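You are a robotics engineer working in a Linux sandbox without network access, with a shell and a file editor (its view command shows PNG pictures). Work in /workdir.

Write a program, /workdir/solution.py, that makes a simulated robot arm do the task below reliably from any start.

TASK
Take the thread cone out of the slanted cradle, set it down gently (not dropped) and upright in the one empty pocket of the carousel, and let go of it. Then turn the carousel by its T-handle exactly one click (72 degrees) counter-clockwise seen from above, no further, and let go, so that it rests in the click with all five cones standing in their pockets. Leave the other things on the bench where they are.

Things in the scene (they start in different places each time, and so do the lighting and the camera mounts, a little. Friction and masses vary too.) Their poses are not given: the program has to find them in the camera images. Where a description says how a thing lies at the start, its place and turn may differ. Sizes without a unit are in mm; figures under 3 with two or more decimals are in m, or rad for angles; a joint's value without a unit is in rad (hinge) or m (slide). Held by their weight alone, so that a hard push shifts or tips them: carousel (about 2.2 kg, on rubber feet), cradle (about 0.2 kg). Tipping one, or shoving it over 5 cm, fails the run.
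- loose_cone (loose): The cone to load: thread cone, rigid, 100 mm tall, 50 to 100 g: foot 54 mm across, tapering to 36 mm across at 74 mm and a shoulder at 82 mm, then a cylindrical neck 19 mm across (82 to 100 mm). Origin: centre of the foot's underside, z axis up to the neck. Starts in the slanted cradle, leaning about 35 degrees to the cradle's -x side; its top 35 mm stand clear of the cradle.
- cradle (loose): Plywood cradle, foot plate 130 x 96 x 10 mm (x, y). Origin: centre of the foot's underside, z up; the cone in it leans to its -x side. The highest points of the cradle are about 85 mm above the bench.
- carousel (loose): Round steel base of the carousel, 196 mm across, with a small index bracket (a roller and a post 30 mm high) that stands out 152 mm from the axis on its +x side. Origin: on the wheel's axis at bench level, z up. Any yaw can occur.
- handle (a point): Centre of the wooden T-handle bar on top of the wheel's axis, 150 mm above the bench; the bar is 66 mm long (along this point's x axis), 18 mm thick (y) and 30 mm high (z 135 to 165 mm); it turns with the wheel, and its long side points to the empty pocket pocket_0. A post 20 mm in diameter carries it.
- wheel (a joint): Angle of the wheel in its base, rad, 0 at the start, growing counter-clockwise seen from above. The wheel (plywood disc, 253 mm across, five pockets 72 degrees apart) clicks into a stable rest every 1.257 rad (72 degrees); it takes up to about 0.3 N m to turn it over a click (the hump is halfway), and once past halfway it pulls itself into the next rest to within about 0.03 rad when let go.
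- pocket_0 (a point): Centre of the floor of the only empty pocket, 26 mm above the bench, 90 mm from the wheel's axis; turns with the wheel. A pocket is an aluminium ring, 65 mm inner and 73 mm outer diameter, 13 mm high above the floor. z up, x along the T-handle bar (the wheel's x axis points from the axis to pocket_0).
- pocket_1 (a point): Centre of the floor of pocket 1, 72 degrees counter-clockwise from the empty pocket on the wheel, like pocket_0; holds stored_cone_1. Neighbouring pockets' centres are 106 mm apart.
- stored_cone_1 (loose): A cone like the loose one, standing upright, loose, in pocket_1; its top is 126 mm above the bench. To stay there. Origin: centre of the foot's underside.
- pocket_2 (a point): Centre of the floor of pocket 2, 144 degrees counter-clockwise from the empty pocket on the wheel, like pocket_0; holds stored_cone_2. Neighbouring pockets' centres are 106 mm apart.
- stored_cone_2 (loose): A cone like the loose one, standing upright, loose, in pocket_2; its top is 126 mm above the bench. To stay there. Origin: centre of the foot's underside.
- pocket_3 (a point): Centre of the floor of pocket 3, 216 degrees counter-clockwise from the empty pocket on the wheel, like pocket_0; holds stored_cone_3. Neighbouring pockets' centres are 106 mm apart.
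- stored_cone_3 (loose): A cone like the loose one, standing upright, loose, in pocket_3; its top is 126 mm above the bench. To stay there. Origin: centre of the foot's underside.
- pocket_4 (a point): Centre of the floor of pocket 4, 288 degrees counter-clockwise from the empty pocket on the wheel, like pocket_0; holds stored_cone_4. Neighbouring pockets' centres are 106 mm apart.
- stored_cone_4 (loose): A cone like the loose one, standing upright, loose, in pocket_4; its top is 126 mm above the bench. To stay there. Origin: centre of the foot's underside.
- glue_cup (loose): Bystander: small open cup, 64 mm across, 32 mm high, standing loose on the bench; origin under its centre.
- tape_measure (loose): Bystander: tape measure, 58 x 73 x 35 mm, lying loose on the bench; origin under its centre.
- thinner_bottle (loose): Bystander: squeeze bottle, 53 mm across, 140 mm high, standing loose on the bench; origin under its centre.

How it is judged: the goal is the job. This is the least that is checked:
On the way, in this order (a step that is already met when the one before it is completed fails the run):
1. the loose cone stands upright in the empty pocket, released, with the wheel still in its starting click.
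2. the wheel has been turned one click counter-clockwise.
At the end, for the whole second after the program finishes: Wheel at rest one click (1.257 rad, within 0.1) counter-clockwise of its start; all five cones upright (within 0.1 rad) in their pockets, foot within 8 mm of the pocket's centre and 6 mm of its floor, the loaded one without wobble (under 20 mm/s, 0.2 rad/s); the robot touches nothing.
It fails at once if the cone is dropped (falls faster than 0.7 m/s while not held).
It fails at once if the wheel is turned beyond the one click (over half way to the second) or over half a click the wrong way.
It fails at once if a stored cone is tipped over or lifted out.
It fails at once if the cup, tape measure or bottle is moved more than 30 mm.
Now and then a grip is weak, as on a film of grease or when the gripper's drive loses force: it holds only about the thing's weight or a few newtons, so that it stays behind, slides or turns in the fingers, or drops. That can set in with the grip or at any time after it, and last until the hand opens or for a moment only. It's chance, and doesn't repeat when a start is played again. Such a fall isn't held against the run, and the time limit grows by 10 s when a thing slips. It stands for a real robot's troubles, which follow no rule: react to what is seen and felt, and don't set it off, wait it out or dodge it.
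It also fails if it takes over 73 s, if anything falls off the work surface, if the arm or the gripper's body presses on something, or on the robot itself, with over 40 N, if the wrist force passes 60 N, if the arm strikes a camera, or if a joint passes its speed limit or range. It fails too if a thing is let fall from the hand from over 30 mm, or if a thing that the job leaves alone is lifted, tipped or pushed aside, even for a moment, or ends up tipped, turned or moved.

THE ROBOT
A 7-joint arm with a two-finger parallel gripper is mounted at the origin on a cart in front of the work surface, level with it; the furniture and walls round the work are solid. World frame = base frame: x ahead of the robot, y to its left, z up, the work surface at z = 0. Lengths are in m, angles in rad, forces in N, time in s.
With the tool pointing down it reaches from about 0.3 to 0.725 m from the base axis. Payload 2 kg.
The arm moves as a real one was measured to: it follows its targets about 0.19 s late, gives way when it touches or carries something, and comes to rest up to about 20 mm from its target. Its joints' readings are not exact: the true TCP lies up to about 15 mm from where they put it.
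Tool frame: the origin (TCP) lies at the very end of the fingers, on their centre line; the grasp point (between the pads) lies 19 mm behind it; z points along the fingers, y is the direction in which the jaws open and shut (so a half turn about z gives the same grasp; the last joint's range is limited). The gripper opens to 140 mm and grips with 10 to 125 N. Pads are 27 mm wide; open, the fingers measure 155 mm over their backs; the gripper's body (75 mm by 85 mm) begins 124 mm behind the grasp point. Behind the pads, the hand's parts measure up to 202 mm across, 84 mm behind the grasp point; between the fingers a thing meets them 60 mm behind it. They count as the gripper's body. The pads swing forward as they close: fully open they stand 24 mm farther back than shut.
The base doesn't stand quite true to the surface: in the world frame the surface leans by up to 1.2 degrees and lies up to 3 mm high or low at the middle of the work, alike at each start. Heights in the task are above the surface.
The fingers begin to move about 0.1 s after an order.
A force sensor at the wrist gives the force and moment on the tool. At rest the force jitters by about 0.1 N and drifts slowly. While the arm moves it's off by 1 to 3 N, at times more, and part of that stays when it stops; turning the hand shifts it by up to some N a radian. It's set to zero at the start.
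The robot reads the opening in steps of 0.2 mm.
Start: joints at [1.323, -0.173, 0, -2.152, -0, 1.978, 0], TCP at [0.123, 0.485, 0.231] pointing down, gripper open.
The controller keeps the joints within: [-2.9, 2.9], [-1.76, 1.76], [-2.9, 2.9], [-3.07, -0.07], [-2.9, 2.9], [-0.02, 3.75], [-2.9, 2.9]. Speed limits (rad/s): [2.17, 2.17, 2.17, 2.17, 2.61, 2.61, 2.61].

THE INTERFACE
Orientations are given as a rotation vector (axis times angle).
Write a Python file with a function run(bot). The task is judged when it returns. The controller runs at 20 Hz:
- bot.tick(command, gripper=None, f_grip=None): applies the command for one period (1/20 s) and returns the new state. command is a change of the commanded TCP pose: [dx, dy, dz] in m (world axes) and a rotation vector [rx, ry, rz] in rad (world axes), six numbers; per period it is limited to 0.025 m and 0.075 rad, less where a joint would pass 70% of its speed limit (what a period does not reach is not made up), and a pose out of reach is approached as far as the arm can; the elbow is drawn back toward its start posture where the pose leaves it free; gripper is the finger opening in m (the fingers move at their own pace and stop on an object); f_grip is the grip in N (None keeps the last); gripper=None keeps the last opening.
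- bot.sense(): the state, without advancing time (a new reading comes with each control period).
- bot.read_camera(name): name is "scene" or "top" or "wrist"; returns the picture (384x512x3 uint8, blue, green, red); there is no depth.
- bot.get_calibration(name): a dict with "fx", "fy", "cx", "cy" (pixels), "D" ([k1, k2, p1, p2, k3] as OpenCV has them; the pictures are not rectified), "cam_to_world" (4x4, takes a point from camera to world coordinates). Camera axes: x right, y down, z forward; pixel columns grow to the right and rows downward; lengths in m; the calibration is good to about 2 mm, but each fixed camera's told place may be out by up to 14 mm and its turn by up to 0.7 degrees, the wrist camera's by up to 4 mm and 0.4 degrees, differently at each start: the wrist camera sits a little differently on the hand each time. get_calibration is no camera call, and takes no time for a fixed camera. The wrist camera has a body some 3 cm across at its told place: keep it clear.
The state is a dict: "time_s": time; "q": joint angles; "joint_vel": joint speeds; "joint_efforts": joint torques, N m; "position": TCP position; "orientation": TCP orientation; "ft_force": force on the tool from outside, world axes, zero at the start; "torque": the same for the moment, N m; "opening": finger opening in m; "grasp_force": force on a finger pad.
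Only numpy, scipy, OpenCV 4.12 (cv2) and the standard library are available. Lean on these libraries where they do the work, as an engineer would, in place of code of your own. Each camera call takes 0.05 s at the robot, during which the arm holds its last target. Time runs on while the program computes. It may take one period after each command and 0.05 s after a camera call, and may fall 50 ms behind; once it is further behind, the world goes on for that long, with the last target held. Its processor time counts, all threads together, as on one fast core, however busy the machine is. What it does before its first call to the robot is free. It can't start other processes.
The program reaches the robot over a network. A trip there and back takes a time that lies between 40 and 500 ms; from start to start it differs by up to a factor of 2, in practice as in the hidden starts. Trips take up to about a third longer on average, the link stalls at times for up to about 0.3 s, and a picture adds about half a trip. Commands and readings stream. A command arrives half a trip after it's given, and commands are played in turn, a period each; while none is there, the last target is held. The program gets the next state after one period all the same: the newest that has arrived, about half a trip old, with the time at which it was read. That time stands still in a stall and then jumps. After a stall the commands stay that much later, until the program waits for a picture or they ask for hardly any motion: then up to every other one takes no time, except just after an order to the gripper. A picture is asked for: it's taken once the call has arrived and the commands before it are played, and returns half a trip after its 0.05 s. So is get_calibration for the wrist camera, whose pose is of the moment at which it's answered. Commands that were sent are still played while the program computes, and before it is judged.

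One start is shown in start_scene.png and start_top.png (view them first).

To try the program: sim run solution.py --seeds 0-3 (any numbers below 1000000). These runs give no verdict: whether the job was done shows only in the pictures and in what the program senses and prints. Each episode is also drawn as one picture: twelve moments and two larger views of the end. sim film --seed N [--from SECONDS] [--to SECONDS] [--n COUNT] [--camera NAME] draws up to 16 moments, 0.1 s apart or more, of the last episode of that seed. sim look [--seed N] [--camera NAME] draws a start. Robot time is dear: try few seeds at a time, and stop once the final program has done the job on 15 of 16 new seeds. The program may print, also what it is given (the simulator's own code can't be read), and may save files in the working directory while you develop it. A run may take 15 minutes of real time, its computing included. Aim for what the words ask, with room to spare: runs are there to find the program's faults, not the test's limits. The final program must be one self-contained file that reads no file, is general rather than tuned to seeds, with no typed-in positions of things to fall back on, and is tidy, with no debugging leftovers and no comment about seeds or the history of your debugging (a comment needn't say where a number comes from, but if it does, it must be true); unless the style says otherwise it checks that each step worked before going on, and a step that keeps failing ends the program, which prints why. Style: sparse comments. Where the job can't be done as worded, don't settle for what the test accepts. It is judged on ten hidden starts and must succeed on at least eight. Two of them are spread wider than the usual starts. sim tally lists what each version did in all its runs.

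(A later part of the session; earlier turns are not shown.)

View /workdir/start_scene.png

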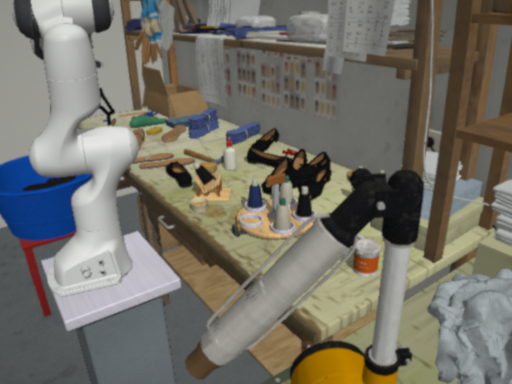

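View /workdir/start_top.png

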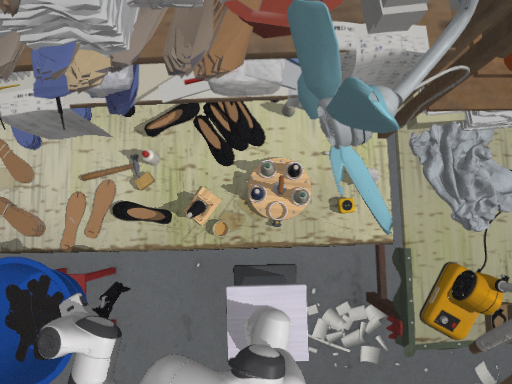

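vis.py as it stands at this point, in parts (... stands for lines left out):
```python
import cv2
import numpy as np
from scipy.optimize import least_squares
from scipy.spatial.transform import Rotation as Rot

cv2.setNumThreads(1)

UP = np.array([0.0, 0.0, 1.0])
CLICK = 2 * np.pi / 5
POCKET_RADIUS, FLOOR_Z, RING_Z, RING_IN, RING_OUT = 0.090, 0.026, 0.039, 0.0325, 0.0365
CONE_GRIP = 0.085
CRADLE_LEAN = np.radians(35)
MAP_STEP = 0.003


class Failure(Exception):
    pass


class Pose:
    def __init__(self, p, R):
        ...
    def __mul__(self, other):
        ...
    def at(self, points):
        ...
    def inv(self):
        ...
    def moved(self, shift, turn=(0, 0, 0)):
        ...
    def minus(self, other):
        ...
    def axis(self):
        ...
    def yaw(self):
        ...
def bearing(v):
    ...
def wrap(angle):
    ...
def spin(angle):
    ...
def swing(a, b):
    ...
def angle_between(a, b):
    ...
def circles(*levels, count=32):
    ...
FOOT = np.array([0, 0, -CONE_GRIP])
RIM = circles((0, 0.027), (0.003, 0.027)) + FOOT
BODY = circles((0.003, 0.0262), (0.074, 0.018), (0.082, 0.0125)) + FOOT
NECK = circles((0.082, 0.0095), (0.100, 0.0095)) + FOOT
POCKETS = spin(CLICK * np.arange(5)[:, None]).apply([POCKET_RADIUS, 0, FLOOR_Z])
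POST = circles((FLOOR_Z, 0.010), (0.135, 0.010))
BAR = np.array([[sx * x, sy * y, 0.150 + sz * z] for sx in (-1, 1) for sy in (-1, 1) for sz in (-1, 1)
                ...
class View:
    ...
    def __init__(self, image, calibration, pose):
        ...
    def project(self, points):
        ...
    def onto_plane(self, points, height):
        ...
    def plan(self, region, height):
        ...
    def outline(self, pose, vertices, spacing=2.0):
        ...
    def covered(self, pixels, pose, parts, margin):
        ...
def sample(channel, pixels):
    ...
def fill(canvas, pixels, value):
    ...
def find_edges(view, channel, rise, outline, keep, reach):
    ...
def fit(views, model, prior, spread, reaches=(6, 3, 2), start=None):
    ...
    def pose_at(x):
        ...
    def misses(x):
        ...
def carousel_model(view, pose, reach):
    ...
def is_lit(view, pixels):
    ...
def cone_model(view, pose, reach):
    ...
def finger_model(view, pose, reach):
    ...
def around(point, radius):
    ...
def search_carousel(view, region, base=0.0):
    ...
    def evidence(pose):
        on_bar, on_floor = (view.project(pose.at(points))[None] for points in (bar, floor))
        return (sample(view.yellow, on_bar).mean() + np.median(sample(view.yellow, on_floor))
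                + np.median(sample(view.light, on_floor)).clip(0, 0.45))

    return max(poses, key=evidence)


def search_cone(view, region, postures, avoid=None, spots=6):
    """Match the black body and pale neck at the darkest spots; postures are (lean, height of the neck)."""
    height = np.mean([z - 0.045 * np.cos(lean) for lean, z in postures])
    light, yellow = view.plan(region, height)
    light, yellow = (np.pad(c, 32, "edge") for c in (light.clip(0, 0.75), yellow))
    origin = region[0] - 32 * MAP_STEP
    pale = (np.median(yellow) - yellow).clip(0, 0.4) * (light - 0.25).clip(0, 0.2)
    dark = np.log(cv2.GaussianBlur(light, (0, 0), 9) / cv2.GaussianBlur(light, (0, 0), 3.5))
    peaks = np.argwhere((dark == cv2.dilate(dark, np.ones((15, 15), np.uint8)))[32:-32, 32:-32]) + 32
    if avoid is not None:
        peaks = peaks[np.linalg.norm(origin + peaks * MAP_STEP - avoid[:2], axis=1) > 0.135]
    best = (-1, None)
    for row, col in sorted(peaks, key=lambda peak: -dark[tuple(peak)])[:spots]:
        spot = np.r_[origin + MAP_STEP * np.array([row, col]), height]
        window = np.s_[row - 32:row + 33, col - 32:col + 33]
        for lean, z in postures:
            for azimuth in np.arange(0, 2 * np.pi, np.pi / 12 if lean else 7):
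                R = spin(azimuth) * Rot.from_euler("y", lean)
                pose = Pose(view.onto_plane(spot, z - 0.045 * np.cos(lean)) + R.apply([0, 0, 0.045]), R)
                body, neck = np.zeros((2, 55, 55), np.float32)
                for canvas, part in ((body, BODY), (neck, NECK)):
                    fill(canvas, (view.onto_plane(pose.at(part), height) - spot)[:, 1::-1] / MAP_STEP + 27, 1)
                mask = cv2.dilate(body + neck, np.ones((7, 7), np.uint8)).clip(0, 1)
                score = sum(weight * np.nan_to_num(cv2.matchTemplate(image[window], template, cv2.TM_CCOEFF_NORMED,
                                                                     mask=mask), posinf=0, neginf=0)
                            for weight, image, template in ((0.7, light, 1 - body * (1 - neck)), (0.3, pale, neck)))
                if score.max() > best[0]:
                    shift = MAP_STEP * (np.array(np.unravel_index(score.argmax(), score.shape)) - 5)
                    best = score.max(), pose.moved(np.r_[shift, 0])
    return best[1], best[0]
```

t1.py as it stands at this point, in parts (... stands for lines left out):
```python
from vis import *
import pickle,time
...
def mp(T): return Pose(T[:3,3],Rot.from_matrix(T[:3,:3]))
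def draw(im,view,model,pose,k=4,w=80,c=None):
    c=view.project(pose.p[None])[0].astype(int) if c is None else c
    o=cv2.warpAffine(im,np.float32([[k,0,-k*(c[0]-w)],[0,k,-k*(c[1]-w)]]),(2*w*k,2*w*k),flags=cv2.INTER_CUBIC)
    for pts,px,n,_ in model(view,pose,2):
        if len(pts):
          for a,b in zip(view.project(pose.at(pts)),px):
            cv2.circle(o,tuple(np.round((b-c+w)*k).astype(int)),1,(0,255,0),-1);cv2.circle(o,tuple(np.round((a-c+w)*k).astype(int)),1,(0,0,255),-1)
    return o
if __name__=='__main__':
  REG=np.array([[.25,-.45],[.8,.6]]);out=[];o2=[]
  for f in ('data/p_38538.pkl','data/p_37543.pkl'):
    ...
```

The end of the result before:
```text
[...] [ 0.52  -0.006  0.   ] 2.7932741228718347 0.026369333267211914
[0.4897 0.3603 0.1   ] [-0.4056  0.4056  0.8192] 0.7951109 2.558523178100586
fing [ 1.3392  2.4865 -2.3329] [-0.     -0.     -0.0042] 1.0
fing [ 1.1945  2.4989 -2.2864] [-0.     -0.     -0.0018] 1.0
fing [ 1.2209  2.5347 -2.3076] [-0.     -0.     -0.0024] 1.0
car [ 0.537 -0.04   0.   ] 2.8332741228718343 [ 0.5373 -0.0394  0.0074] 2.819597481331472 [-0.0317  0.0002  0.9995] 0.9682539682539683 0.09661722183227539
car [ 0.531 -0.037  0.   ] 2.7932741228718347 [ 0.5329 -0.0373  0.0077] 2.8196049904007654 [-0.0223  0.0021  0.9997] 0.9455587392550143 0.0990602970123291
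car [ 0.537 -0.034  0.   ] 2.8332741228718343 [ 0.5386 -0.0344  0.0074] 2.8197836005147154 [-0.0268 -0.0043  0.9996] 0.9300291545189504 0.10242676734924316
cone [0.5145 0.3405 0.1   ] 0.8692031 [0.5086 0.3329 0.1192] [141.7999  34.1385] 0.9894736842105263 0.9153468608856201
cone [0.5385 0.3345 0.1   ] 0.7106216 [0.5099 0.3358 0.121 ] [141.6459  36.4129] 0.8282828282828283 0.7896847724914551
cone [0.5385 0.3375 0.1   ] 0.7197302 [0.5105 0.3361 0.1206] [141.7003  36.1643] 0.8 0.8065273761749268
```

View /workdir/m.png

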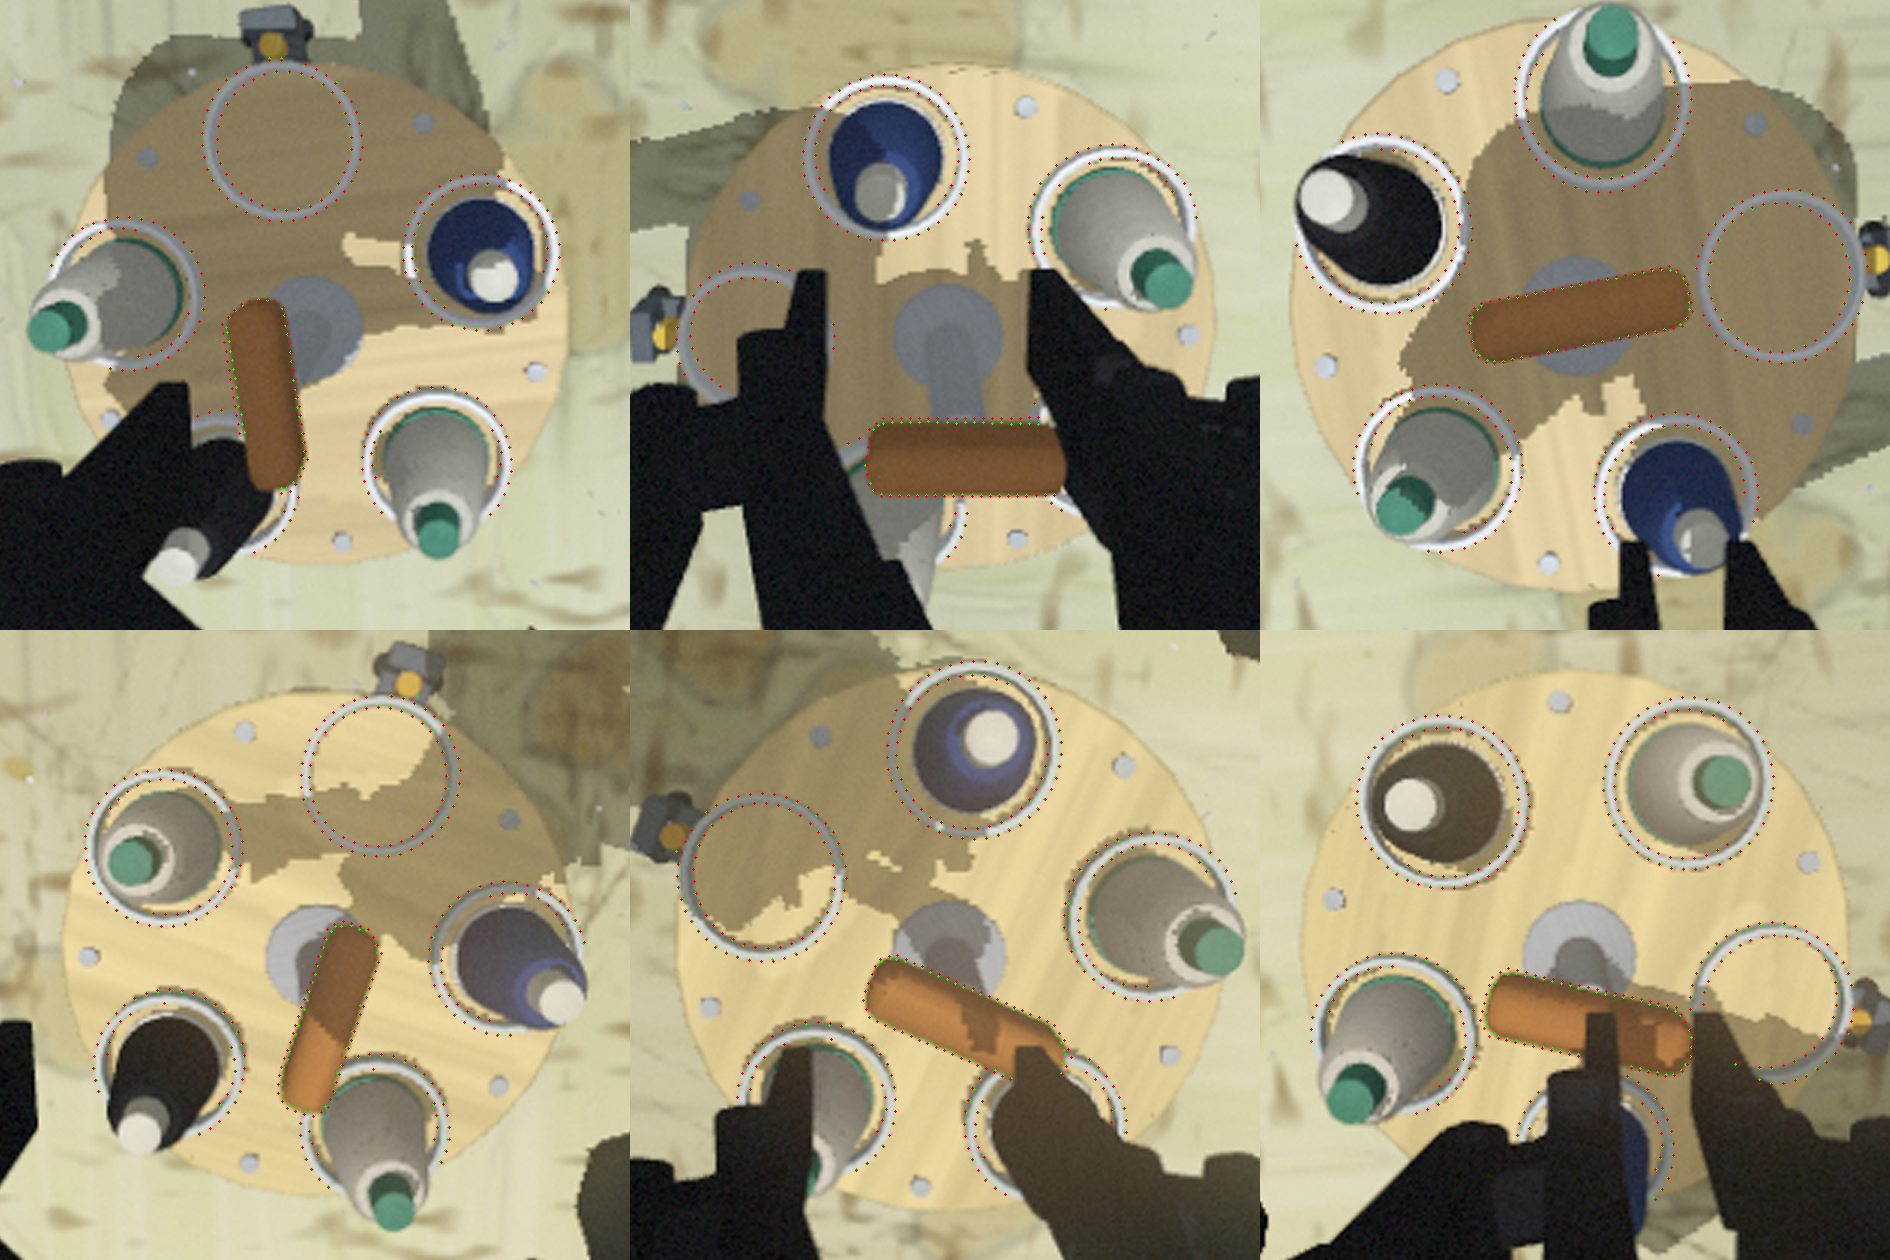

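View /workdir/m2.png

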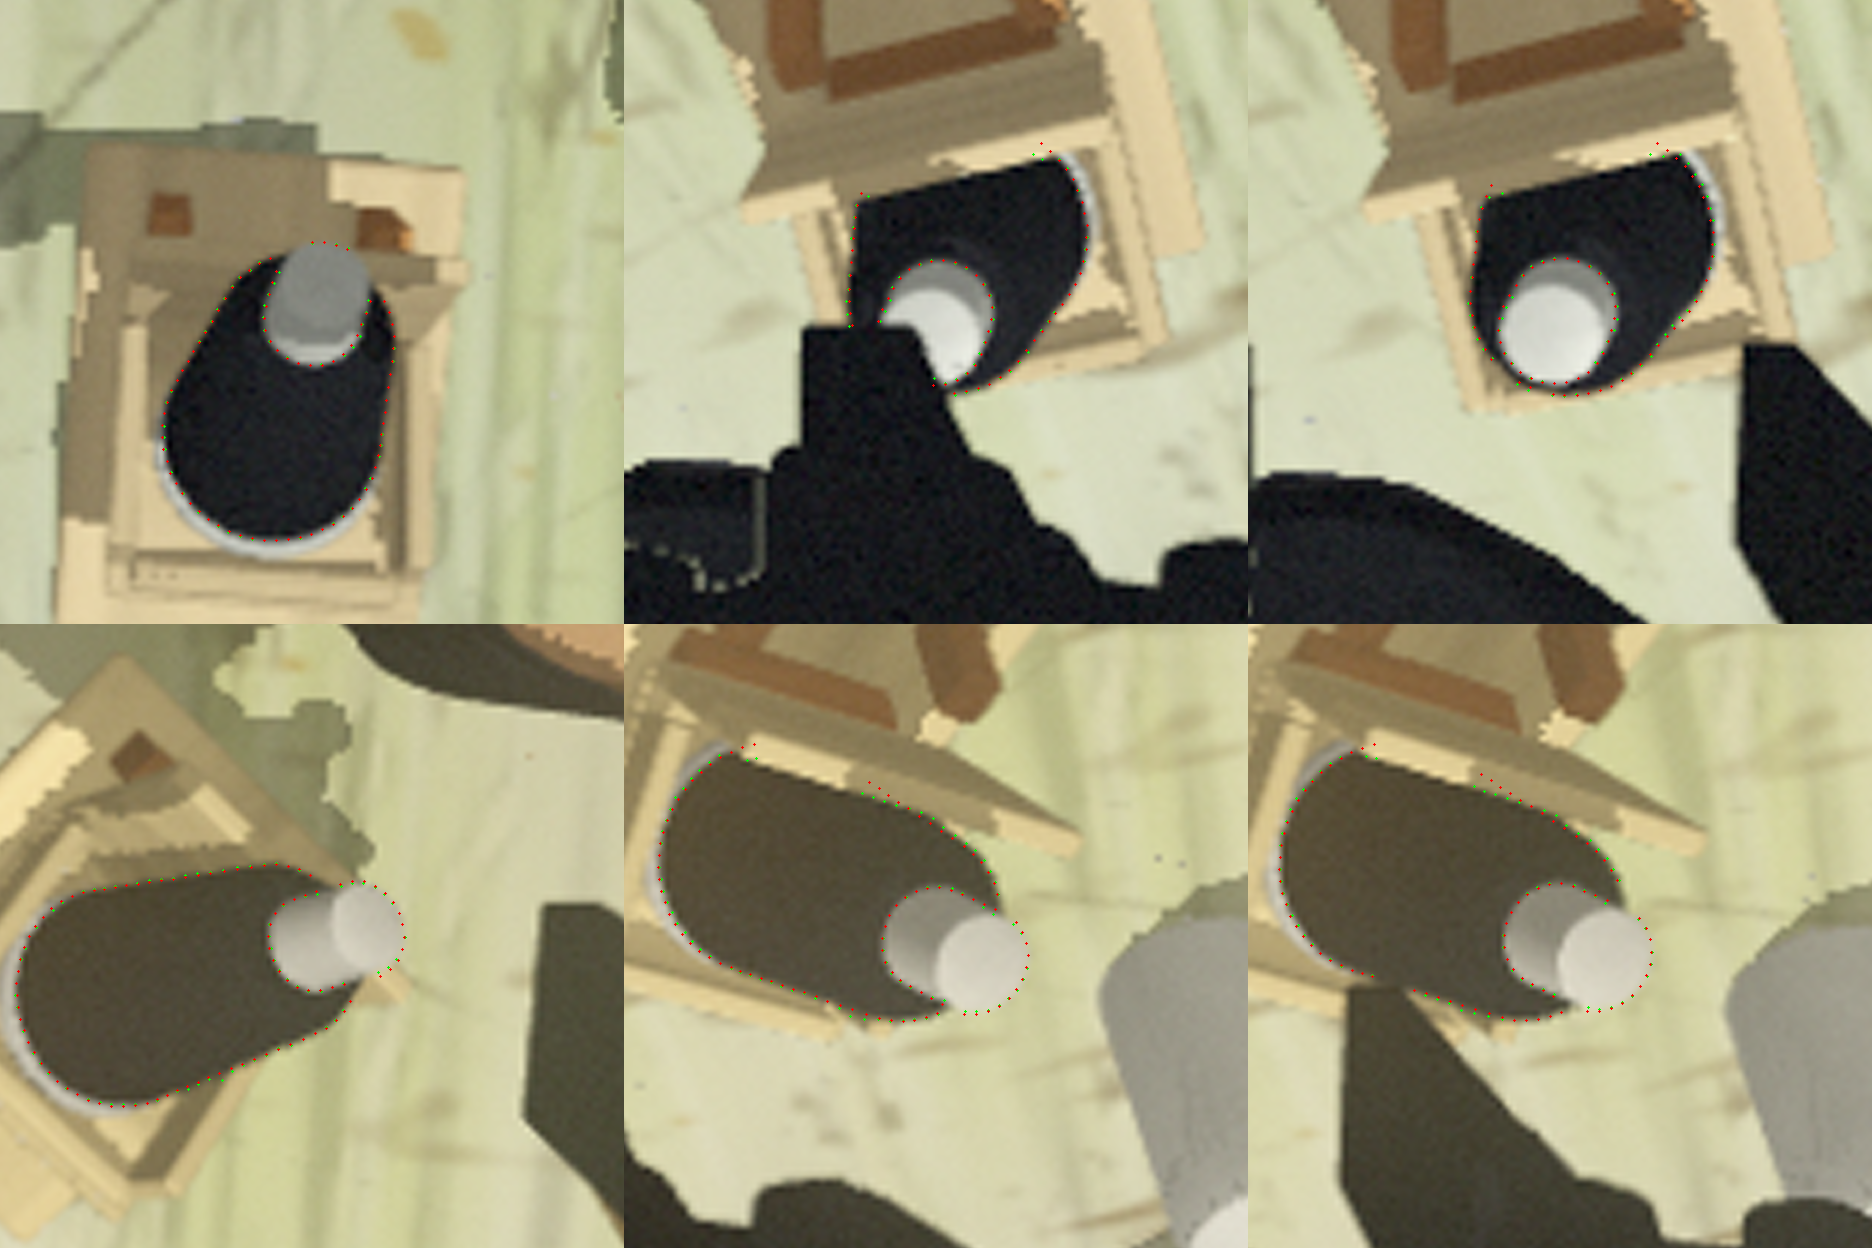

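```bash
cd /workdir; python3 - <<'E'
s=open('vis.py').read()
i=s.index('def search_cone')
s=s[:i]+'''def correlate(patch, templates, masks):
    """Masked correlation of every template (rows) at every place in the patch (columns)."""
    windows = sliding_window_view(patch, templates.shape[1:]).reshape(-1, templates[0].size).T
    templates, masks = (a.reshape(len(a), -1) for a in (templates, masks))
    area = masks.sum(1, keepdims=True)
    templates = masks * (templates - (templates * masks).sum(1, keepdims=True) / area)
    variance = (masks @ windows ** 2 - (masks @ windows) ** 2 / area).clip(0) + 1e-6 * area
    return templates @ windows / np.sqrt(variance * (templates ** 2).sum(1, keepdims=True))


def search_cone(view, region, postures, avoid=None, spots=6):
    """Match the black body and pale neck at the darkest spots; postures are (lean, height of the neck)."""
    height = np.mean([z - 0.045 * np.cos(lean) for lean, z in postures])
    light, yellow = view.plan(region, height)
    light, yellow = (np.pad(c, 32, "edge") for c in (light.clip(0, 0.75), yellow))
    origin = region[0] - 32 * MAP_STEP
    pale = (np.median(yellow) - yellow).clip(0, 0.4) * (light - 0.25).clip(0, 0.2)
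    dark = np.log(cv2.GaussianBlur(light, (0, 0), 9) / cv2.GaussianBlur(light, (0, 0), 3.5))
    peaks = np.argwhere((dark == cv2.dilate(dark, np.ones((15, 15), np.uint8)))[32:-32, 32:-32]) + 32
    if avoid is not None:
        peaks = peaks[np.linalg.norm(origin + peaks * MAP_STEP - avoid[:2], axis=1) > 0.135]
    turns = [(spin(azimuth) * Rot.from_euler("y", lean), z - 0.045 * np.cos(lean)) for lean, z in postures
             for azimuth in np.linspace(0, 2 * np.pi, 24 if lean else 1, endpoint=False)]
    matches = []
    for row, col in sorted(peaks, key=lambda peak: -dark[tuple(peak)])[:spots]:
        spot = np.r_[origin + MAP_STEP * np.array([row, col]), height]
        poses = [Pose(view.onto_plane(spot, z) + R.apply([0, 0, 0.045]), R) for R, z in turns]
        bodies, necks = np.zeros((2, len(poses), 55, 55), np.float32)
        for pose, *canvases in zip(poses, bodies, necks):
            for canvas, part in zip(canvases, (BODY, NECK)):
                fill(canvas, (view.onto_plane(pose.at(part), height) - spot)[:, 1::-1] / MAP_STEP + 27, 1)
        masks = np.array([cv2.dilate(m, np.ones((7, 7), np.uint8)) for m in np.maximum(bodies, necks)])
        window = np.s_[row - 32:row + 33, col - 32:col + 33]
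        score = 0.7 * correlate(light[window], 1 - bodies * (1 - necks), masks)
        score += 0.3 * correlate(pale[window], necks, masks)
        which, *shift = np.unravel_index(score.argmax(), (len(poses), 11, 11))
        matches.append((score.max(), poses[which].moved(np.r_[MAP_STEP * (np.array(shift) - 5), 0])))
    return sorted(matches, key=lambda match: -match[0])
'''
s=s.replace("import numpy as np\n","import numpy as np\nfrom numpy.lib.stride_tricks import sliding_window_view\n")
open('vis.py','w').write(s)
E
cat > t2.py <<'E'
from t1 import *
log,sh=pickle.load(open('data/p_38538.pkl','rb'));c=sh[0][2]
REG=np.array([[.25,-.45],[.8,.6]]);out=[]
for i in list(range(1,7))+list(range(9,39)):
    im=cv2.imread(f'pics/look_{i}.png');v=View(im,c,mp(c['cam_to_world']))
    t=time.time();car=search_carousel(v,REG);m=search_cone(v,REG,[(CRADLE_LEAN,.11)],car.p,10);cone=m[0][1]
    print(i,car.p[:2],cone.p[:2],round(np.degrees(bearing(cone.axis))%360),np.array([a[0] for a in m[:3]]),round(time.time()-t,2))
    o=cv2.resize(im,None,fx=2,fy=2)
    for a,b in ((car.at(np.array([0,0,.03])),car.at(POCKETS[0])),(cone.at(FOOT),cone.p)):
        a,b=(v.project(np.array([a,b]))*2).astype(int);cv2.arrowedLine(o,tuple(a),tuple(b),(0,0,255),1)
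    out.append(o[260:490,300:660])
cv2.imwrite('m.png',np.vstack([np.hstack(out[k:k+6]) for k in range(0,36,6)]))
E
OMP_NUM_THREADS=1 python3 t2.py
```

View /workdir/m.png

```text
1 [ 0.541 -0.102] [0.4852 0.279 ] 180 [0.8021 0.5705 0.5111] 0.11
2 [0.565 0.   ] [0.5257 0.3723] 135 [0.7871 0.6165 0.5225] 0.1
3 [ 0.547 -0.081] [0.4893 0.2439] 105 [0.7751 0.5778 0.5585] 0.11
4 [ 0.538 -0.096] [0.4807 0.2883] 135 [0.7932 0.5527 0.5306] 0.09
5 [ 0.544 -0.051] [0.4777 0.3633] 135 [0.7638 0.5739 0.5521] 0.09
6 [ 0.553 -0.024] [0.5103 0.2379] 105 [0.7636 0.6345 0.5709] 0.09
9 [ 0.553 -0.072] [0.4561 0.2437] 165 [0.7831 0.6138 0.5055] 0.09
10 [0.565 0.006] [0.5902 0.381 ] 180 [0.8234 0.6048 0.5347] 0.09
11 [0.532 0.   ] [0.4796 0.2769] 150 [0.7717 0.5627 0.4962] 0.09
12 [ 0.562 -0.099] [0.4921 0.2377] 165 [0.7668 0.5995 0.5204] 0.13
13 [ 0.571 -0.069] [0.4291 0.2497] 165 [0.7964 0.5109 0.4686] 0.09
14 [ 0.508 -0.066] [0.4593 0.2439] 105 [0.7741 0.5211 0.4669] 0.09
15 [ 0.535 -0.003] [0.5791 0.3607] 165 [0.7516 0.5889 0.535 ] 0.1
16 [ 0.58 -0.03] [0.5047 0.2583] 135 [0.8429 0.5396 0.5374] 0.09
17 [ 0.544 -0.078] [0.5816 0.3429] 150 [0.7941 0.5328 0.4796] 0.1
18 [ 0.556 -0.033] [0.4226 0.2859] 150 [0.8262 0.6136 0.4835] 0.09
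19 [ 0.553 -0.075] [0.4921 0.1747] 165 [0.7731 0.6159 0.4967] 0.11
20 [ 0.574 -0.102] [0.4201 0.2317] 165 [0.8123 0.5357 0.5032] 0.11
21 [ 0.541 -0.048] [0.5161 0.3217] 165 [0.735  0.5769 0.5185] 0.11
22 [ 0.541 -0.009] [0.5197 0.3363] 135 [0.8163 0.5636 0.4937] 0.1
23 [ 0.541 -0.048] [0.4072 0.219 ] 180 [0.7745 0.5262 0.515 ] 0.13
24 [ 0.535 -0.036] [0.5767 0.3873] 135 [0.8098 0.5214 0.5014] 0.1
25 [ 0.52  -0.096] [0.5461 0.3593] 195 [0.7688 0.6083 0.5201] 0.1
26 [ 0.559 -0.024] [0.5407 0.3213] 135 [0.7726 0.5144 0.4924] 0.1
27 [ 0.55  -0.084] [0.5161 0.2174] 120 [0.6941 0.6211 0.5264] 0.1
28 [ 0.535 -0.099] [0.5062 0.222 ] 180 [0.77   0.5107 0.5066] 0.09
29 [ 0.538 -0.084] [0.6067 0.3663] 135 [0.8026 0.561  0.494 ] 0.09
30 [ 0.562 -0.063] [0.5101 0.2714] 120 [0.7739 0.5214 0.4959] 0.09
31 [0.562 0.003] [0.4912 0.201 ] 180 [0.8277 0.5786 0.4867] 0.1
32 [ 0.511 -0.063] [0.3656 0.2409] 150 [0.7951 0.6077 0.5702] 0.1
33 [ 0.544 -0.075] [0.5521 0.3284] 120 [0.7674 0.5975 0.5764] 0.1
34 [ 0.562 -0.096] [0.5036 0.1959] 150 [0.7416 0.5643 0.489 ] 0.1
35 [ 0.526 -0.042] [0.4537 0.2913] 135 [0.7518 0.5896 0.5756] 0.1
36 [ 0.52  -0.066] [0.5467 0.3243] 135 [0.7953 0.6272 0.5682] 0.1
37 [ 0.541 -0.018] [0.4771 0.2917] 165 [0.8331 0.5671 0.5134] 0.1
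38 [ 0.535 -0.06 ] [0.5126 0.2619] 150 [0.7942 0.5527 0.4984] 0.1
```

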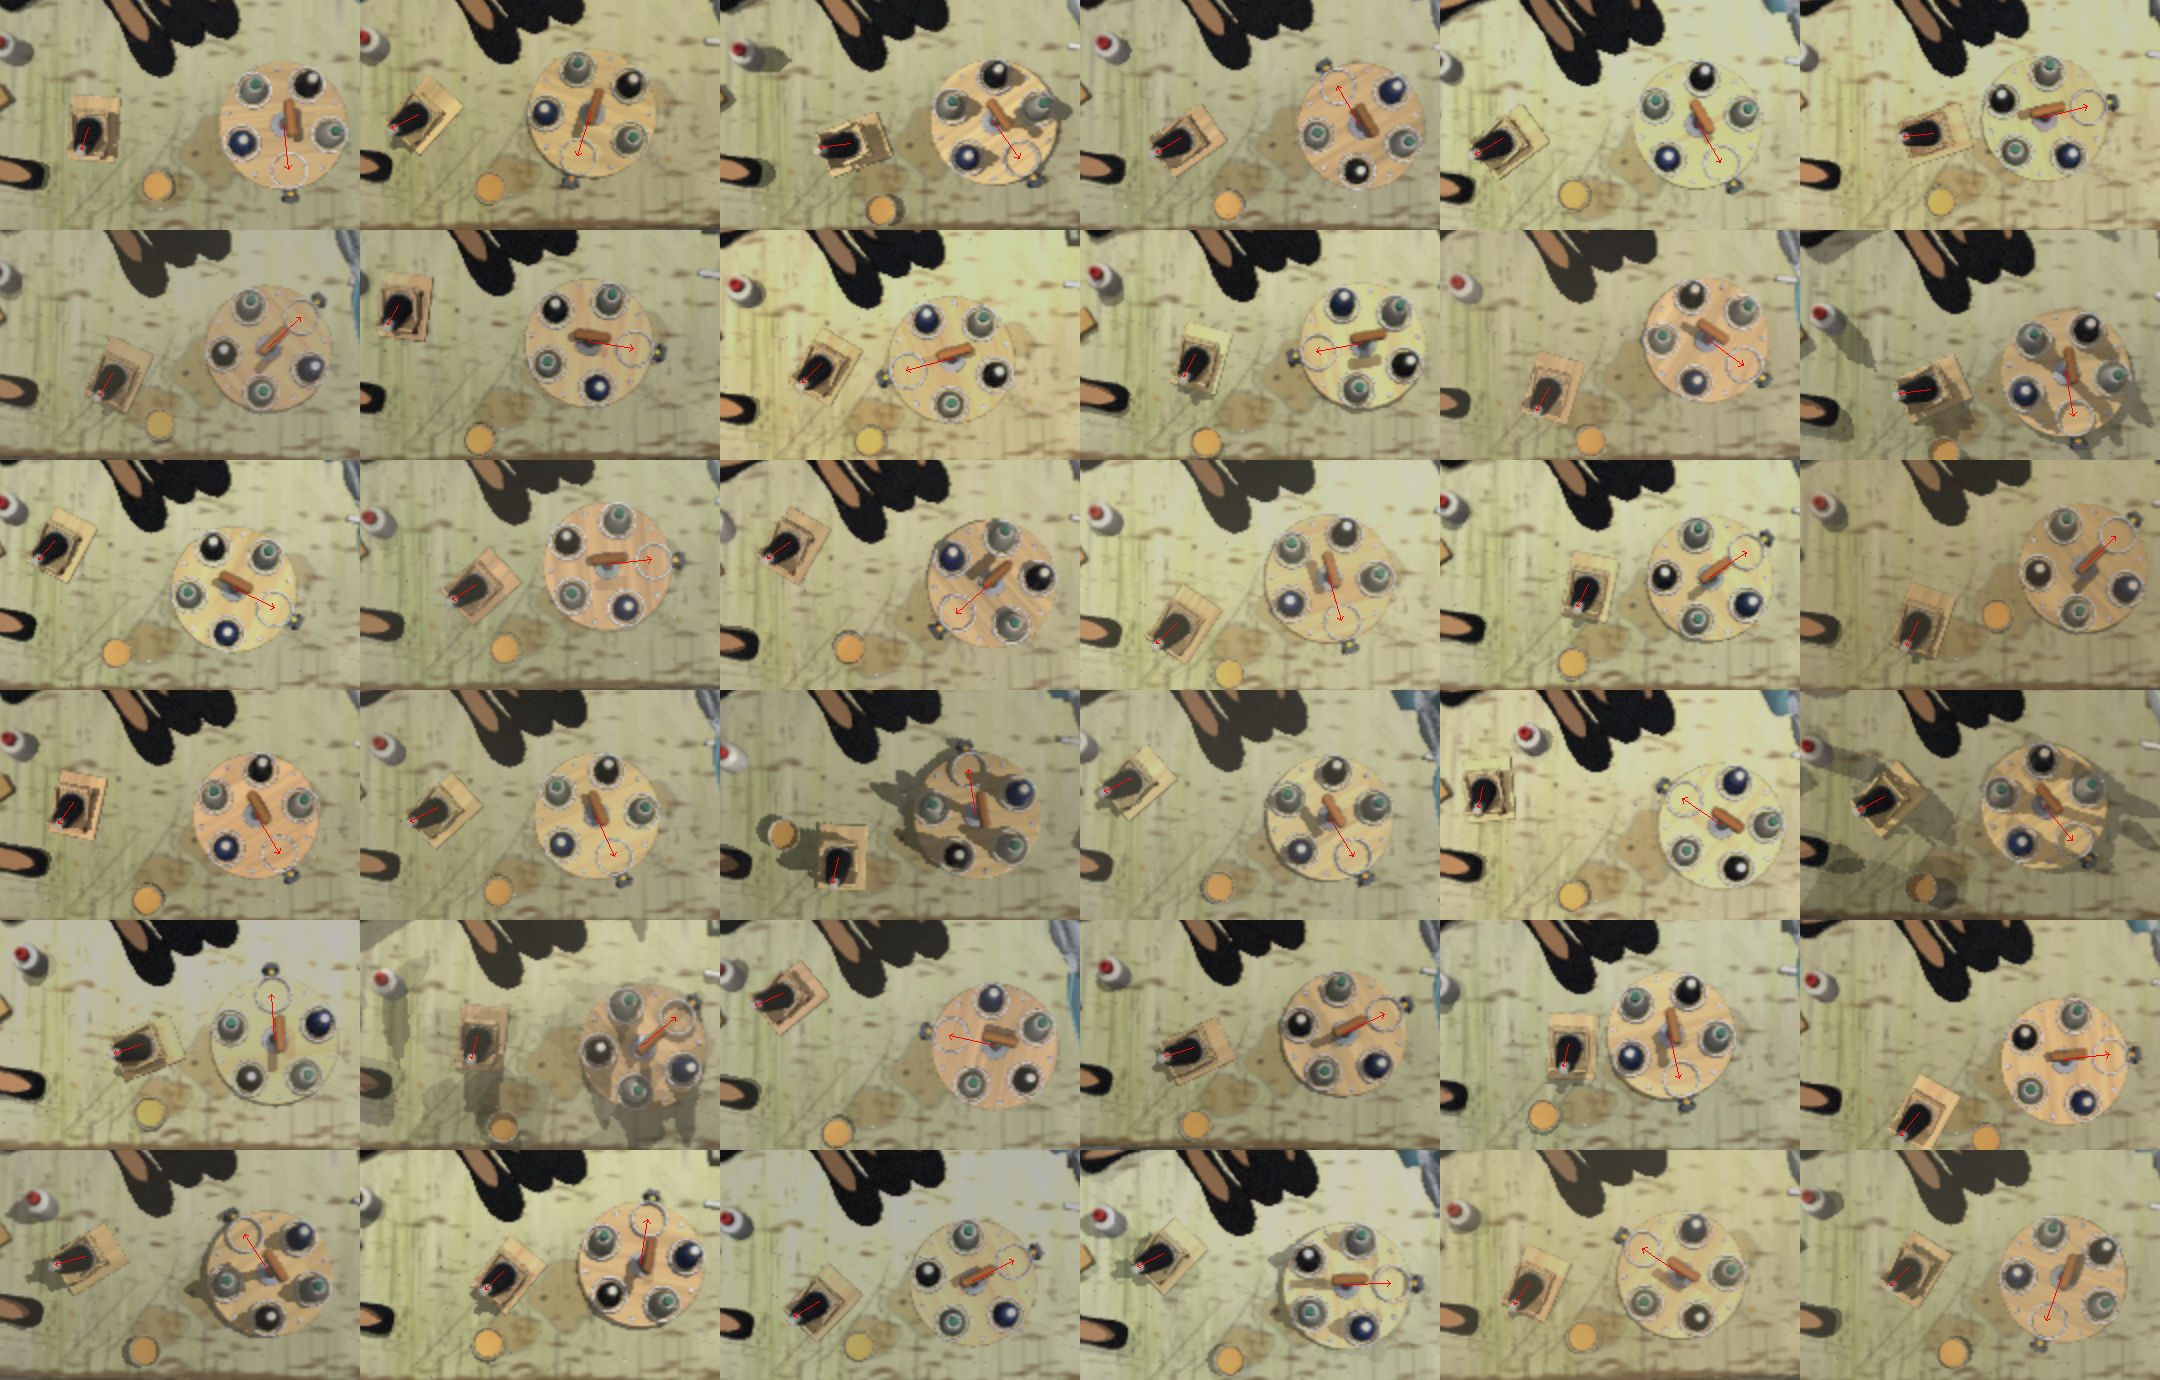

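```bash
cd /workdir; cat > ctl.py <<'E'


def pointing_down(yaw):
    return spin(yaw) * Rot.from_euler("x", np.pi)


def coordinates(pose):
    """Position, tilt and yaw; the yaw is unwrapped so that interpolation stays in the last joint's range."""
    tilt = swing(-UP, pose.axis)
    yaw = bearing((tilt.inv() * pose.R).apply([1, 0, 0]))
    return np.r_[pose.p, tilt.as_rotvec()[:2], bearing(pose.p) + wrap(yaw - bearing(pose.p))]


def from_coordinates(c):
    return Pose(c[:3], Rot.from_rotvec([c[3], c[4], 0]) * pointing_down(c[5]))


def nearest_yaw(yaw, preferred):
    return preferred + wrap(2 * (yaw - preferred)) / 2


class Arm:
    """Follows smooth paths and trims away the arm's sag and friction."""

    def __init__(self, bot):
        self.bot = bot
        began = bot.sense()["time_s"]
        self.lens = bot.get_calibration("wrist")
        self.state = bot.sense()
        self.delay = int(np.clip(round((0.19 + self.state["time_s"] - began) / PERIOD), 5, 14))
        self.goal = self.sent = self.pose
        self.past = deque([self.goal] * (self.delay + 4), self.delay + 4)
        self.forces = deque([self.state["ft_force"]], 6)
        self.trim = np.zeros(6)
        self.mount = self.pose.inv() * camera_pose(self.lens)

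    @property
    def pose(self):
        return Pose(self.state["position"], Rot.from_rotvec(self.state["orientation"]))

    @property
    def opening(self):
        return self.state["opening"]

    def force(self, count=6):
        return np.mean(list(self.forces)[-count:], axis=0)

    def step(self, goal, trimmed=1, **gripper):
        self.goal = goal
        self.past.append(goal)
        command = goal.moved(self.trim[:3], self.trim[3:]).minus(self.sent)
        command /= max(1, np.linalg.norm(command[:3]) / 0.024, np.linalg.norm(command[3:]) / 0.072)
        self.sent = self.sent.moved(command[:3], command[3:])
        before, self.state = self.state, self.bot.tick(command, **gripper)
        if self.state["time_s"] > before["time_s"]:
            self.forces.append(self.state["ft_force"])
            pose = self.pose
            error = min((self.past[k].minus(pose) for k in (1, 2, 3, 4, 5)), key=lambda e: np.linalg.norm(e * LEVER))
            pace = np.linalg.norm(self.past[6].minus(self.past[0]) * LEVER) / (6 * PERIOD)
            gain = 0.8 / self.delay / (1 + (pace / 0.05) ** 2)
            self.trim += trimmed * gain * error.clip(-0.008 / LEVER, 0.008 / LEVER)

    def move(self, *goals, speed=0.45, rate=1.25, until=None, trimmed=1):
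        """Pass through the goals with rounded corners; returns whether `until` stopped the move."""
        start = coordinates(self.goal)
        legs = np.diff([start] + [coordinates(goal) for goal in goals], axis=0)
        distance, angle = (np.linalg.norm(part, axis=1) for part in (legs[:, :3], legs[:, 3:]))
        times = np.max([1.5 * distance / speed, 1.5 * angle / rate, np.sqrt(5 * distance + 1.5 * angle) + PERIOD], 0)
        begins = np.r_[0, np.cumsum(times[:-1] - 0.4 * np.minimum(times[:-1], times[1:]))]
        for t in np.arange(PERIOD, begins[-1] + times[-1] + PERIOD, PERIOD):
            u = ((t - begins) / times).clip(0, 1)
            self.step(from_coordinates(start + (u * u * (3 - 2 * u)) @ legs), trimmed)
            if until and until():
                return True
        return False

    def settle(self, tolerance=0.001, patience=2.0, until=None):
        calm = 0
        for _ in range(round(patience / PERIOD) + self.delay):
            before, time = self.pose, self.state["time_s"]
            self.step(self.goal)
            if until and until():
                return True
            if self.state["time_s"] > time:
                close = np.linalg.norm(self.goal.minus(self.pose) * LEVER) < tolerance
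                calm = calm + 1 if close and np.linalg.norm(before.minus(self.pose) * LEVER) < 0.0004 else 0
            if calm >= 2:
                break
        return False

    def wait(self, seconds):
        for _ in range(round(seconds / PERIOD)):
            self.step(self.goal, 0)

    def set_jaws(self, opening, wait=True):
        self.step(self.goal, 0, gripper=opening, f_grip=GRIP_FORCE)
        readings = [self.state]
        while wait and len(readings) < 30:
            self.step(self.goal, 0)
            if self.state["time_s"] > readings[-1]["time_s"]:
                readings.append(self.state)
            if len(readings) > self.delay + 2 and np.ptp([s["opening"] for s in readings[-3:]]) < 0.0003:
                break

    def look(self, camera="wrist"):
        image = self.bot.read_camera(camera)
        self.state = self.bot.sense()
        if camera == "wrist":
            return View(image, self.lens, self.pose * self.mount)
        calibration = self.bot.get_calibration(camera)
        return View(image, calibration, camera_pose(calibration))

    def calibrate_mount(self):
        """Correct the wrist camera's place on the hand from where it sees the open fingers."""
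        view = self.look()
        seen, quality = fit([view], finger_model, self.pose, [0.004] * 3 + [1e-4, 1e-4, 0.005], (9, 4, 2))
        if quality > 0.7:
            self.mount = seen.inv() * view.pose


def camera_pose(calibration):
    matrix = np.asarray(calibration["cam_to_world"])
    return Pose(matrix[:3, 3], Rot.from_matrix(matrix[:3, :3]))


class Job:
    def __init__(self, bot):
        self.arm = Arm(bot)
        self.arm.calibrate_mount()
        top = self.arm.look("top")
        self.carousel = search_carousel(top, REACH)
        self.cone = search_cone(top, REACH, [IN_CRADLE], self.carousel.p, 10)[0][1]

    def run(self):
        self.pick()
        self.place()
        self.turn()

    def lost(self):
        return self.arm.opening < 0.012

    def pick(self):
        arm = self.arm
        yaw = nearest_yaw(bearing(self.cone.axis) + np.pi / 2, bearing(self.cone.p))
        arm.set_jaws(0.07, wait=False)
        arm.move(Pose(np.r_[self.cone.p[:2], 0.23] + spin(yaw).apply([0.035, 0, 0]), pointing_down(yaw)))
        arm.settle(0.01)
        view = arm.look()
        guess = search_cone(view, around(self.cone.p, 0.08), [IN_CRADLE], spots=2)[0][1]
        cone, quality = fit([view], cone_model, guess, [0.02] * 3 + [0.2, 0.2, 1e-4])
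        yaw = nearest_yaw(bearing(cone.axis) + np.pi / 2, bearing(cone.p))

        def grasp(back):
            return Pose(cone.p + back * cone.axis, swing(UP, cone.axis) * pointing_down(yaw))

        arm.set_jaws(0.05, wait=False)
        arm.move(grasp(0.05))
        arm.settle(0.004)
        cone, quality = fit([arm.look()], cone_model, cone, [0.005] * 3 + [0.03, 0.03, 1e-4])
        arm.move(grasp(0), speed=0.07)
        arm.settle()
        fit([arm.look()], cone_model, cone, [0.005] * 3 + [0.03, 0.03, 1e-4])
        arm.set_jaws(0)
        out = grasp(0.06).moved([0, 0, 0.012])
        arm.move(out, speed=0.12)
        self.lifted = Pose(np.r_[out.p[:2], CARRY_Z], arm.goal.R)

    def hand_yaw(self):
        return nearest_yaw(self.carousel.yaw, bearing(self.carousel.p) - 0.45)

    def place(self):
        arm = self.arm
        above = Pose(self.carousel.at(POCKETS[0]) * [1, 1, 0] + CARRY_Z * UP, pointing_down(self.hand_yaw()))
        arm.move(self.lifted, above)
        arm.settle(0.01)
        view = arm.look()
        self.carousel, quality = fit([view], carousel_model, search_carousel(view, around(self.carousel.p, 0.19)),
                                     [0.02] * 3 + [0.03, 0.03, 0.1])
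        held = Pose([0, 0, 0], pointing_down(0))

        def over_pocket(gap):
            R = pointing_down(self.hand_yaw())
            R = swing(R.apply(held.axis), self.carousel.axis) * R
            return Pose(self.carousel.at(POCKETS[0] + gap * UP) - R.apply(held.at(FOOT)), R)

        held = arm.pose.inv() * fit([view], cone_model, arm.pose * held, [0.003] * 3 + [0.03, 0.03, 1e-4])[0]
        arm.move(over_pocket(0.028), speed=0.2)
        arm.settle(0.002)
        view = arm.look()
        self.carousel, quality = fit([view], carousel_model, self.carousel, [0.004] * 3 + [0.005, 0.005, 0.01])
        held = arm.pose.inv() * fit([view], cone_model, arm.pose * held, [0.003] * 3 + [0.03, 0.03, 1e-4])[0]
        arm.move(over_pocket(0.019))
        arm.settle()
        rest = arm.force()
        arm.move(over_pocket(-0.01), speed=0.025, until=lambda: (arm.force(2) - rest)[2] > 3, trimmed=NOT_Z)
        arm.wait(0.5)
        arm.look()
        arm.set_jaws(0.045)
        arm.move(arm.goal.moved([0, 0, 0.05]), Pose(arm.goal.p * [1, 1, 0] + 0.21 * UP, arm.goal.R), self.handle(0.07), speed=0.2)

    def handle(self, back):
        return Pose(self.carousel.at((0.140 + back) * UP), swing(UP, self.carousel.axis) * pointing_down(self.hand_yaw()))

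    def turn(self):
        arm = self.arm
        arm.settle(0.004)
        self.carousel, quality = fit([arm.look()], carousel_model, self.carousel, [0.005] * 3 + [0.01, 0.01, 0.03])
        arm.move(self.handle(0), speed=0.1)
        arm.settle()
        arm.set_jaws(0)
        arm.move(arm.goal.moved(0, CLICK * self.carousel.axis), rate=0.7, trimmed=np.r_[0, 0, 0, 1, 1, 1])
        arm.wait(0.6)
        arm.set_jaws(0.05)
        arm.move(arm.goal.moved([0, 0, 0.09]), speed=0.2)
        arm.settle(0.01)
        fit([arm.look()], carousel_model, self.carousel.moved(0, CLICK * self.carousel.axis), [0.005] * 3 + [0.01, 0.01, 0.05])


def run(bot):
    try:
        Job(bot).run()
    except Failure as reason:
        print("Stopped:", reason)
E
python3 - <<'E'
s=open('vis.py').read()
s=s.replace("import cv2\n","from collections import deque\n\nimport cv2\n",1)
s=s.replace("MAP_STEP = 0.003\n","""IN_CRADLE = (CRADLE_LEAN, 0.112)
MAP_STEP = 0.003
REACH = np.array([[0.25, -0.45], [0.80, 0.60]])
PERIOD = 0.05
GRIP_FORCE = 60
CARRY_Z = 0.28
LEVER = np.array([1, 1, 1, 0.1, 0.1, 0.1])
NOT_Z = np.array([1, 1, 0, 1, 1, 1])
""")
open('vis.py','w').write(s)
E
cat > dbg_tail.py <<'E'


import pickle, traceback, sys
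np.set_printoptions(precision=4,suppress=True,linewidth=200)
_D=dict(ticks=[],views=[],fits=[]);_A=[None]
def _t(): return _A[0].state['time_s'] if _A[0] else 0
def _pp(p): return (p.p.copy(),p.R.as_rotvec())
_step=Arm.step
def _s(self,goal,*a,**k):
    _A[0]=self;_step(self,goal,*a,**k);_D['ticks'].append((_pp(goal),self.trim.copy(),self.state,sys._getframe(1).f_code.co_name))
Arm.step=_s
_vi=View.__init__
def _v(self,image,cal,pose):
    _vi(self,image,cal,pose);self.idx=len(_D['views']);_D['views'].append((image,cal,_pp(pose),_A[0].state if _A[0] else None))
View.__init__=_v
_fit=fit
def fit(views,model,prior,*a,**k):
    p,q=_fit(views,model,prior,*a,**k);nm=getattr(model,'__name__','held')
    _D['fits'].append((views[-1].idx,nm,_pp(prior),_pp(p),q))
    rel=(_A[0].pose if _A[0] else prior).inv()*p
    print(f"{_t():5.1f} v{views[-1].idx} {nm[:8]:8} q={q:.2f} p={(p.p*1000).round(1)} d={((p.p-prior.p)*1000).round(1)} dax={np.degrees(angle_between(p.axis,prior.axis)):.1f} lean={np.degrees(angle_between(p.axis,UP)):.1f} yaw={p.yaw:.3f}",
      f"rel={(rel.p*1000).round(1)} {np.degrees(rel.axis[:2]).round(1)}" if np.linalg.norm(rel.p)<.03 else '')
    return p,q
_sj=Arm.set_jaws
def _j(self,o,*a,**k):
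    f=self.force();e=self.pose.minus(self.goal);_sj(self,o,*a,**k)
    if k.get('wait',True): print(f"{_t():5.1f} jaws {o:.3f} -> {self.opening:.4f} F {f.round(1)} -> {self.force(2).round(1)} err {(e*1000).round(1)} q {self.state['q'].round(2)}")
Arm.set_jaws=_j
_run=run
def run(bot):
    key=int(bot.get_calibration('top')['cam_to_world'][0,3]*1e6)
    try: _run(bot)
    except Exception: print(traceback.format_exc())
    print('key',key,'delay',_A[0].delay)
    pickle.dump(_D,open(f'data/r_{key}.pkl','wb'))
E
cat > mk.sh <<'E'
cat vis.py ctl.py > solution.py; cat solution.py dbg_tail.py > dbg.py
E
sh mk.sh; sim run dbg.py --seeds 0-1
```

```text
seed 0: ran (40.79 s, 0.42 s of it while the program computed)
  peaks (forces smoothed over 0.04 s; joint_speed as a share of its limit): {'wrist_N': 7.46, 'joint_speed': 0.48}
  printed:
      0.0 v0 finger_m q=1.00 p=[121.2 483.8 229.3] d=[-0.6  2.2  2.6] dax=0.0 lean=179.4 yaw=1.327 rel=[ 2.  -1.1 -2.6] [-0.  0.]
      3.7 v2 cone_mod q=0.98 p=[486.5 270.6 118.9] d=[ 2.2 -0.4  6.9] dax=1.2 lean=34.4 yaw=3.141 
      7.5 v3 cone_mod q=0.98 p=[485.2 277.1 120.7] d=[-1.3  6.5  1.9] dax=2.3 lean=36.2 yaw=-3.141 
     11.0 v4 cone_mod q=0.97 p=[482.9 275.  120.4] d=[-2.3 -2.  -0.3] dax=0.1 lean=36.3 yaw=-3.141 rel=[-5.2 -1.5 -1.6] [ 0.4 -0.1]
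     11.4 jaws 0.000 -> 0.0224 F [-0.   0.   0.1] -> [-0.5  0.  -0.3] err [-0.   3.2 -0.5  5.9  0.9  5.8] q [ 0.43 -0.14  0.14 -2.61 -1.2   2.82  0.13]
     16.1 v5 carousel q=0.98 p=[ 539.4 -113.9    5.3] d=[-0.6  1.1  5.3] dax=1.1 lean=1.1 yaw=-3.041 
     16.1 v5 cone_mod q=0.80 p=[ 449.9 -109.2  281.4] d=[-3.8 -0.   0.3] dax=1.1 lean=0.6 yaw=0.074 rel=[-3.7 -0.3 -0.2] [-1.  -0.3]
     19.8 v6 carousel q=0.92 p=[ 537.9 -109.3    5.3] d=[-1.5  4.6 -0. ] dax=0.1 lean=1.2 yaw=-3.035 
     19.8 v6 cone_mod q=0.81 p=[ 446.8 -122.4  141.2] d=[-0.1  0.   0.3] dax=0.2 lean=1.4 yaw=0.100 rel=[-3.9 -0.3 -0.5] [-1.2 -0.4]
     25.3 jaws 0.045 -> 0.0450 F [ 1.  -0.2  4.2] -> [ 0.8 -1.   0.1] err [  4.2   0.1  13.6  -2.9 -15.4   0.8] q [-0.22 -0.14 -0.03 -2.44 -0.    2.31 -0.36]
     29.2 v8 carousel q=0.96 p=[ 540.4 -113.8    4.1] d=[ 2.5 -4.5 -1.2] dax=0.5 lean=1.7 yaw=-3.025 
     33.2 jaws 0.000 -> 0.0155 F [ 0.7 -0.5  0.1] -> [ 4.7  0.1 -2.7] err [ 6.2 -0.7 -1.1  2.8 -2.7  1.7] q [-0.21  0.03  0.01 -2.15  0.    2.2  -0.33]
     37.0 jaws 0.050 -> 0.0499 F [ 2.   1.9 -1.4] -> [0.3 0.1 0.2] err [-0.6  4.3 -0.   0.2  1.8 30.5] q [-0.2   0.01  0.   -2.18 -0.01  2.22 -1.61]
     39.4 v9 carousel q=0.95 p=[ 540.5 -112.7    4.7] d=[0.1 1.  0.6] dax=0.2 lean=1.8 yaw=-1.780 
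    key 385380 delay 5
seed 1: ran (37.58 s, 0.38 s of it while the program computed)
  peaks (forces smoothed over 0.04 s; joint_speed as a share of its limit): {'wrist_N': 5.4, 'joint_speed': 0.34}
  printed:
      0.0 v0 finger_m q=1.00 p=[124.6 482.3 229. ] d=[2.7 0.7 2.3] dax=0.0 lean=179.4 yaw=1.327 rel=[ 1.3  2.5 -2.3] [-0.  0.]
      3.8 v2 cone_mod q=1.00 p=[506.2 333.9 122.5] d=[-2.3 -0.6 10.5] dax=3.1 lean=33.7 yaw=2.357 
      6.2 v3 cone_mod q=1.00 p=[507.  337.1 123.1] d=[0.8 3.1 0.6] dax=2.1 lean=35.3 yaw=2.355 
      9.6 v4 cone_mod q=0.97 p=[505.4 338.  123.8] d=[-1.6  0.9  0.7] dax=0.3 lean=35.5 yaw=2.355 rel=[-2.1 -1.5 -2.2] [ 0.2 -0.2]
     10.1 jaws 0.000 -> 0.0218 F [-0.5  0.2  0.3] -> [-0.5  0.1 -0.1] err [ 1.7  1.  -0.2  2.6 -3.4  1.3] q [ 0.99  0.24 -0.13 -2.05 -0.74  2.18  0.46]
     15.2 v5 carousel q=0.73 p=[537.5 -34.8   7.5] d=[ 0.5 -0.8  7.5] dax=1.7 lean=1.7 yaw=2.816 
     15.2 v5 cone_mod q=0.76 p=[434.1  24.6 280.3] d=[-2.5  1.1  0.3] dax=1.6 lean=1.5 yaw=-0.340 rel=[-2.7 -0.2 -0.2] [-1.6 -0.4]
     18.9 v6 carousel q=0.86 p=[535.4 -32.7   7.2] d=[-2.   2.  -0.3] dax=0.6 lean=1.7 yaw=2.818 
     18.9 v6 cone_mod q=0.78 p=[448.2  -5.  143.5] d=[-0.1  0.1 -0. ] dax=0.2 lean=2.0 yaw=-0.326 rel=[-2.8 -0.2 -0.2] [-1.8 -0.5]
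     24.1 jaws 0.045 -> 0.0450 F [-0.6 -0.   2.7] -> [-0.9  0.2  0.1] err [ 0.  -0.4 12.8 -0.3  2.8  0.4] q [ 0.02 -0.2  -0.04 -2.49  0.02  2.28  0.29]
     27.1 v8 carousel q=0.90 p=[535.8 -36.1   5.1] d=[ 0.4 -3.4 -2.2] dax=0.4 lean=1.9 yaw=2.812 
     30.9 jaws 0.000 -> 0.0154 F [-0.6  0.3  0. ] -> [ 0.9  0.9 -0.8] err [ 1.4 -0.5 -0.4 -2.3 -4.2 -3.3] q [-0.04 -0.03 -0.02 -2.23 -0.    2.24  0.27]
     34.7 jaws 0.050 -> 0.0499 F [ 1.8  1.1 -2.6] -> [-0.2 -0.1  0.2] err [  1.5   2.7   1.2   5.4   0.9 -22.9] q [-0.04 -0.03 -0.02 -2.22  0.    2.21 -0.97]
     36.2 v9 carousel q=0.93 p=[536.2 -36.1   5. ] d=[ 0.4  0.1 -0.1] dax=0.5 lean=1.9 yaw=-2.213 
    key 375434 delay 5
seed 0 drawn, picture: /workdir/pics/film_5_0.png
seed 1 drawn, picture: /workdir/pics/film_5_1.png
2 run
```

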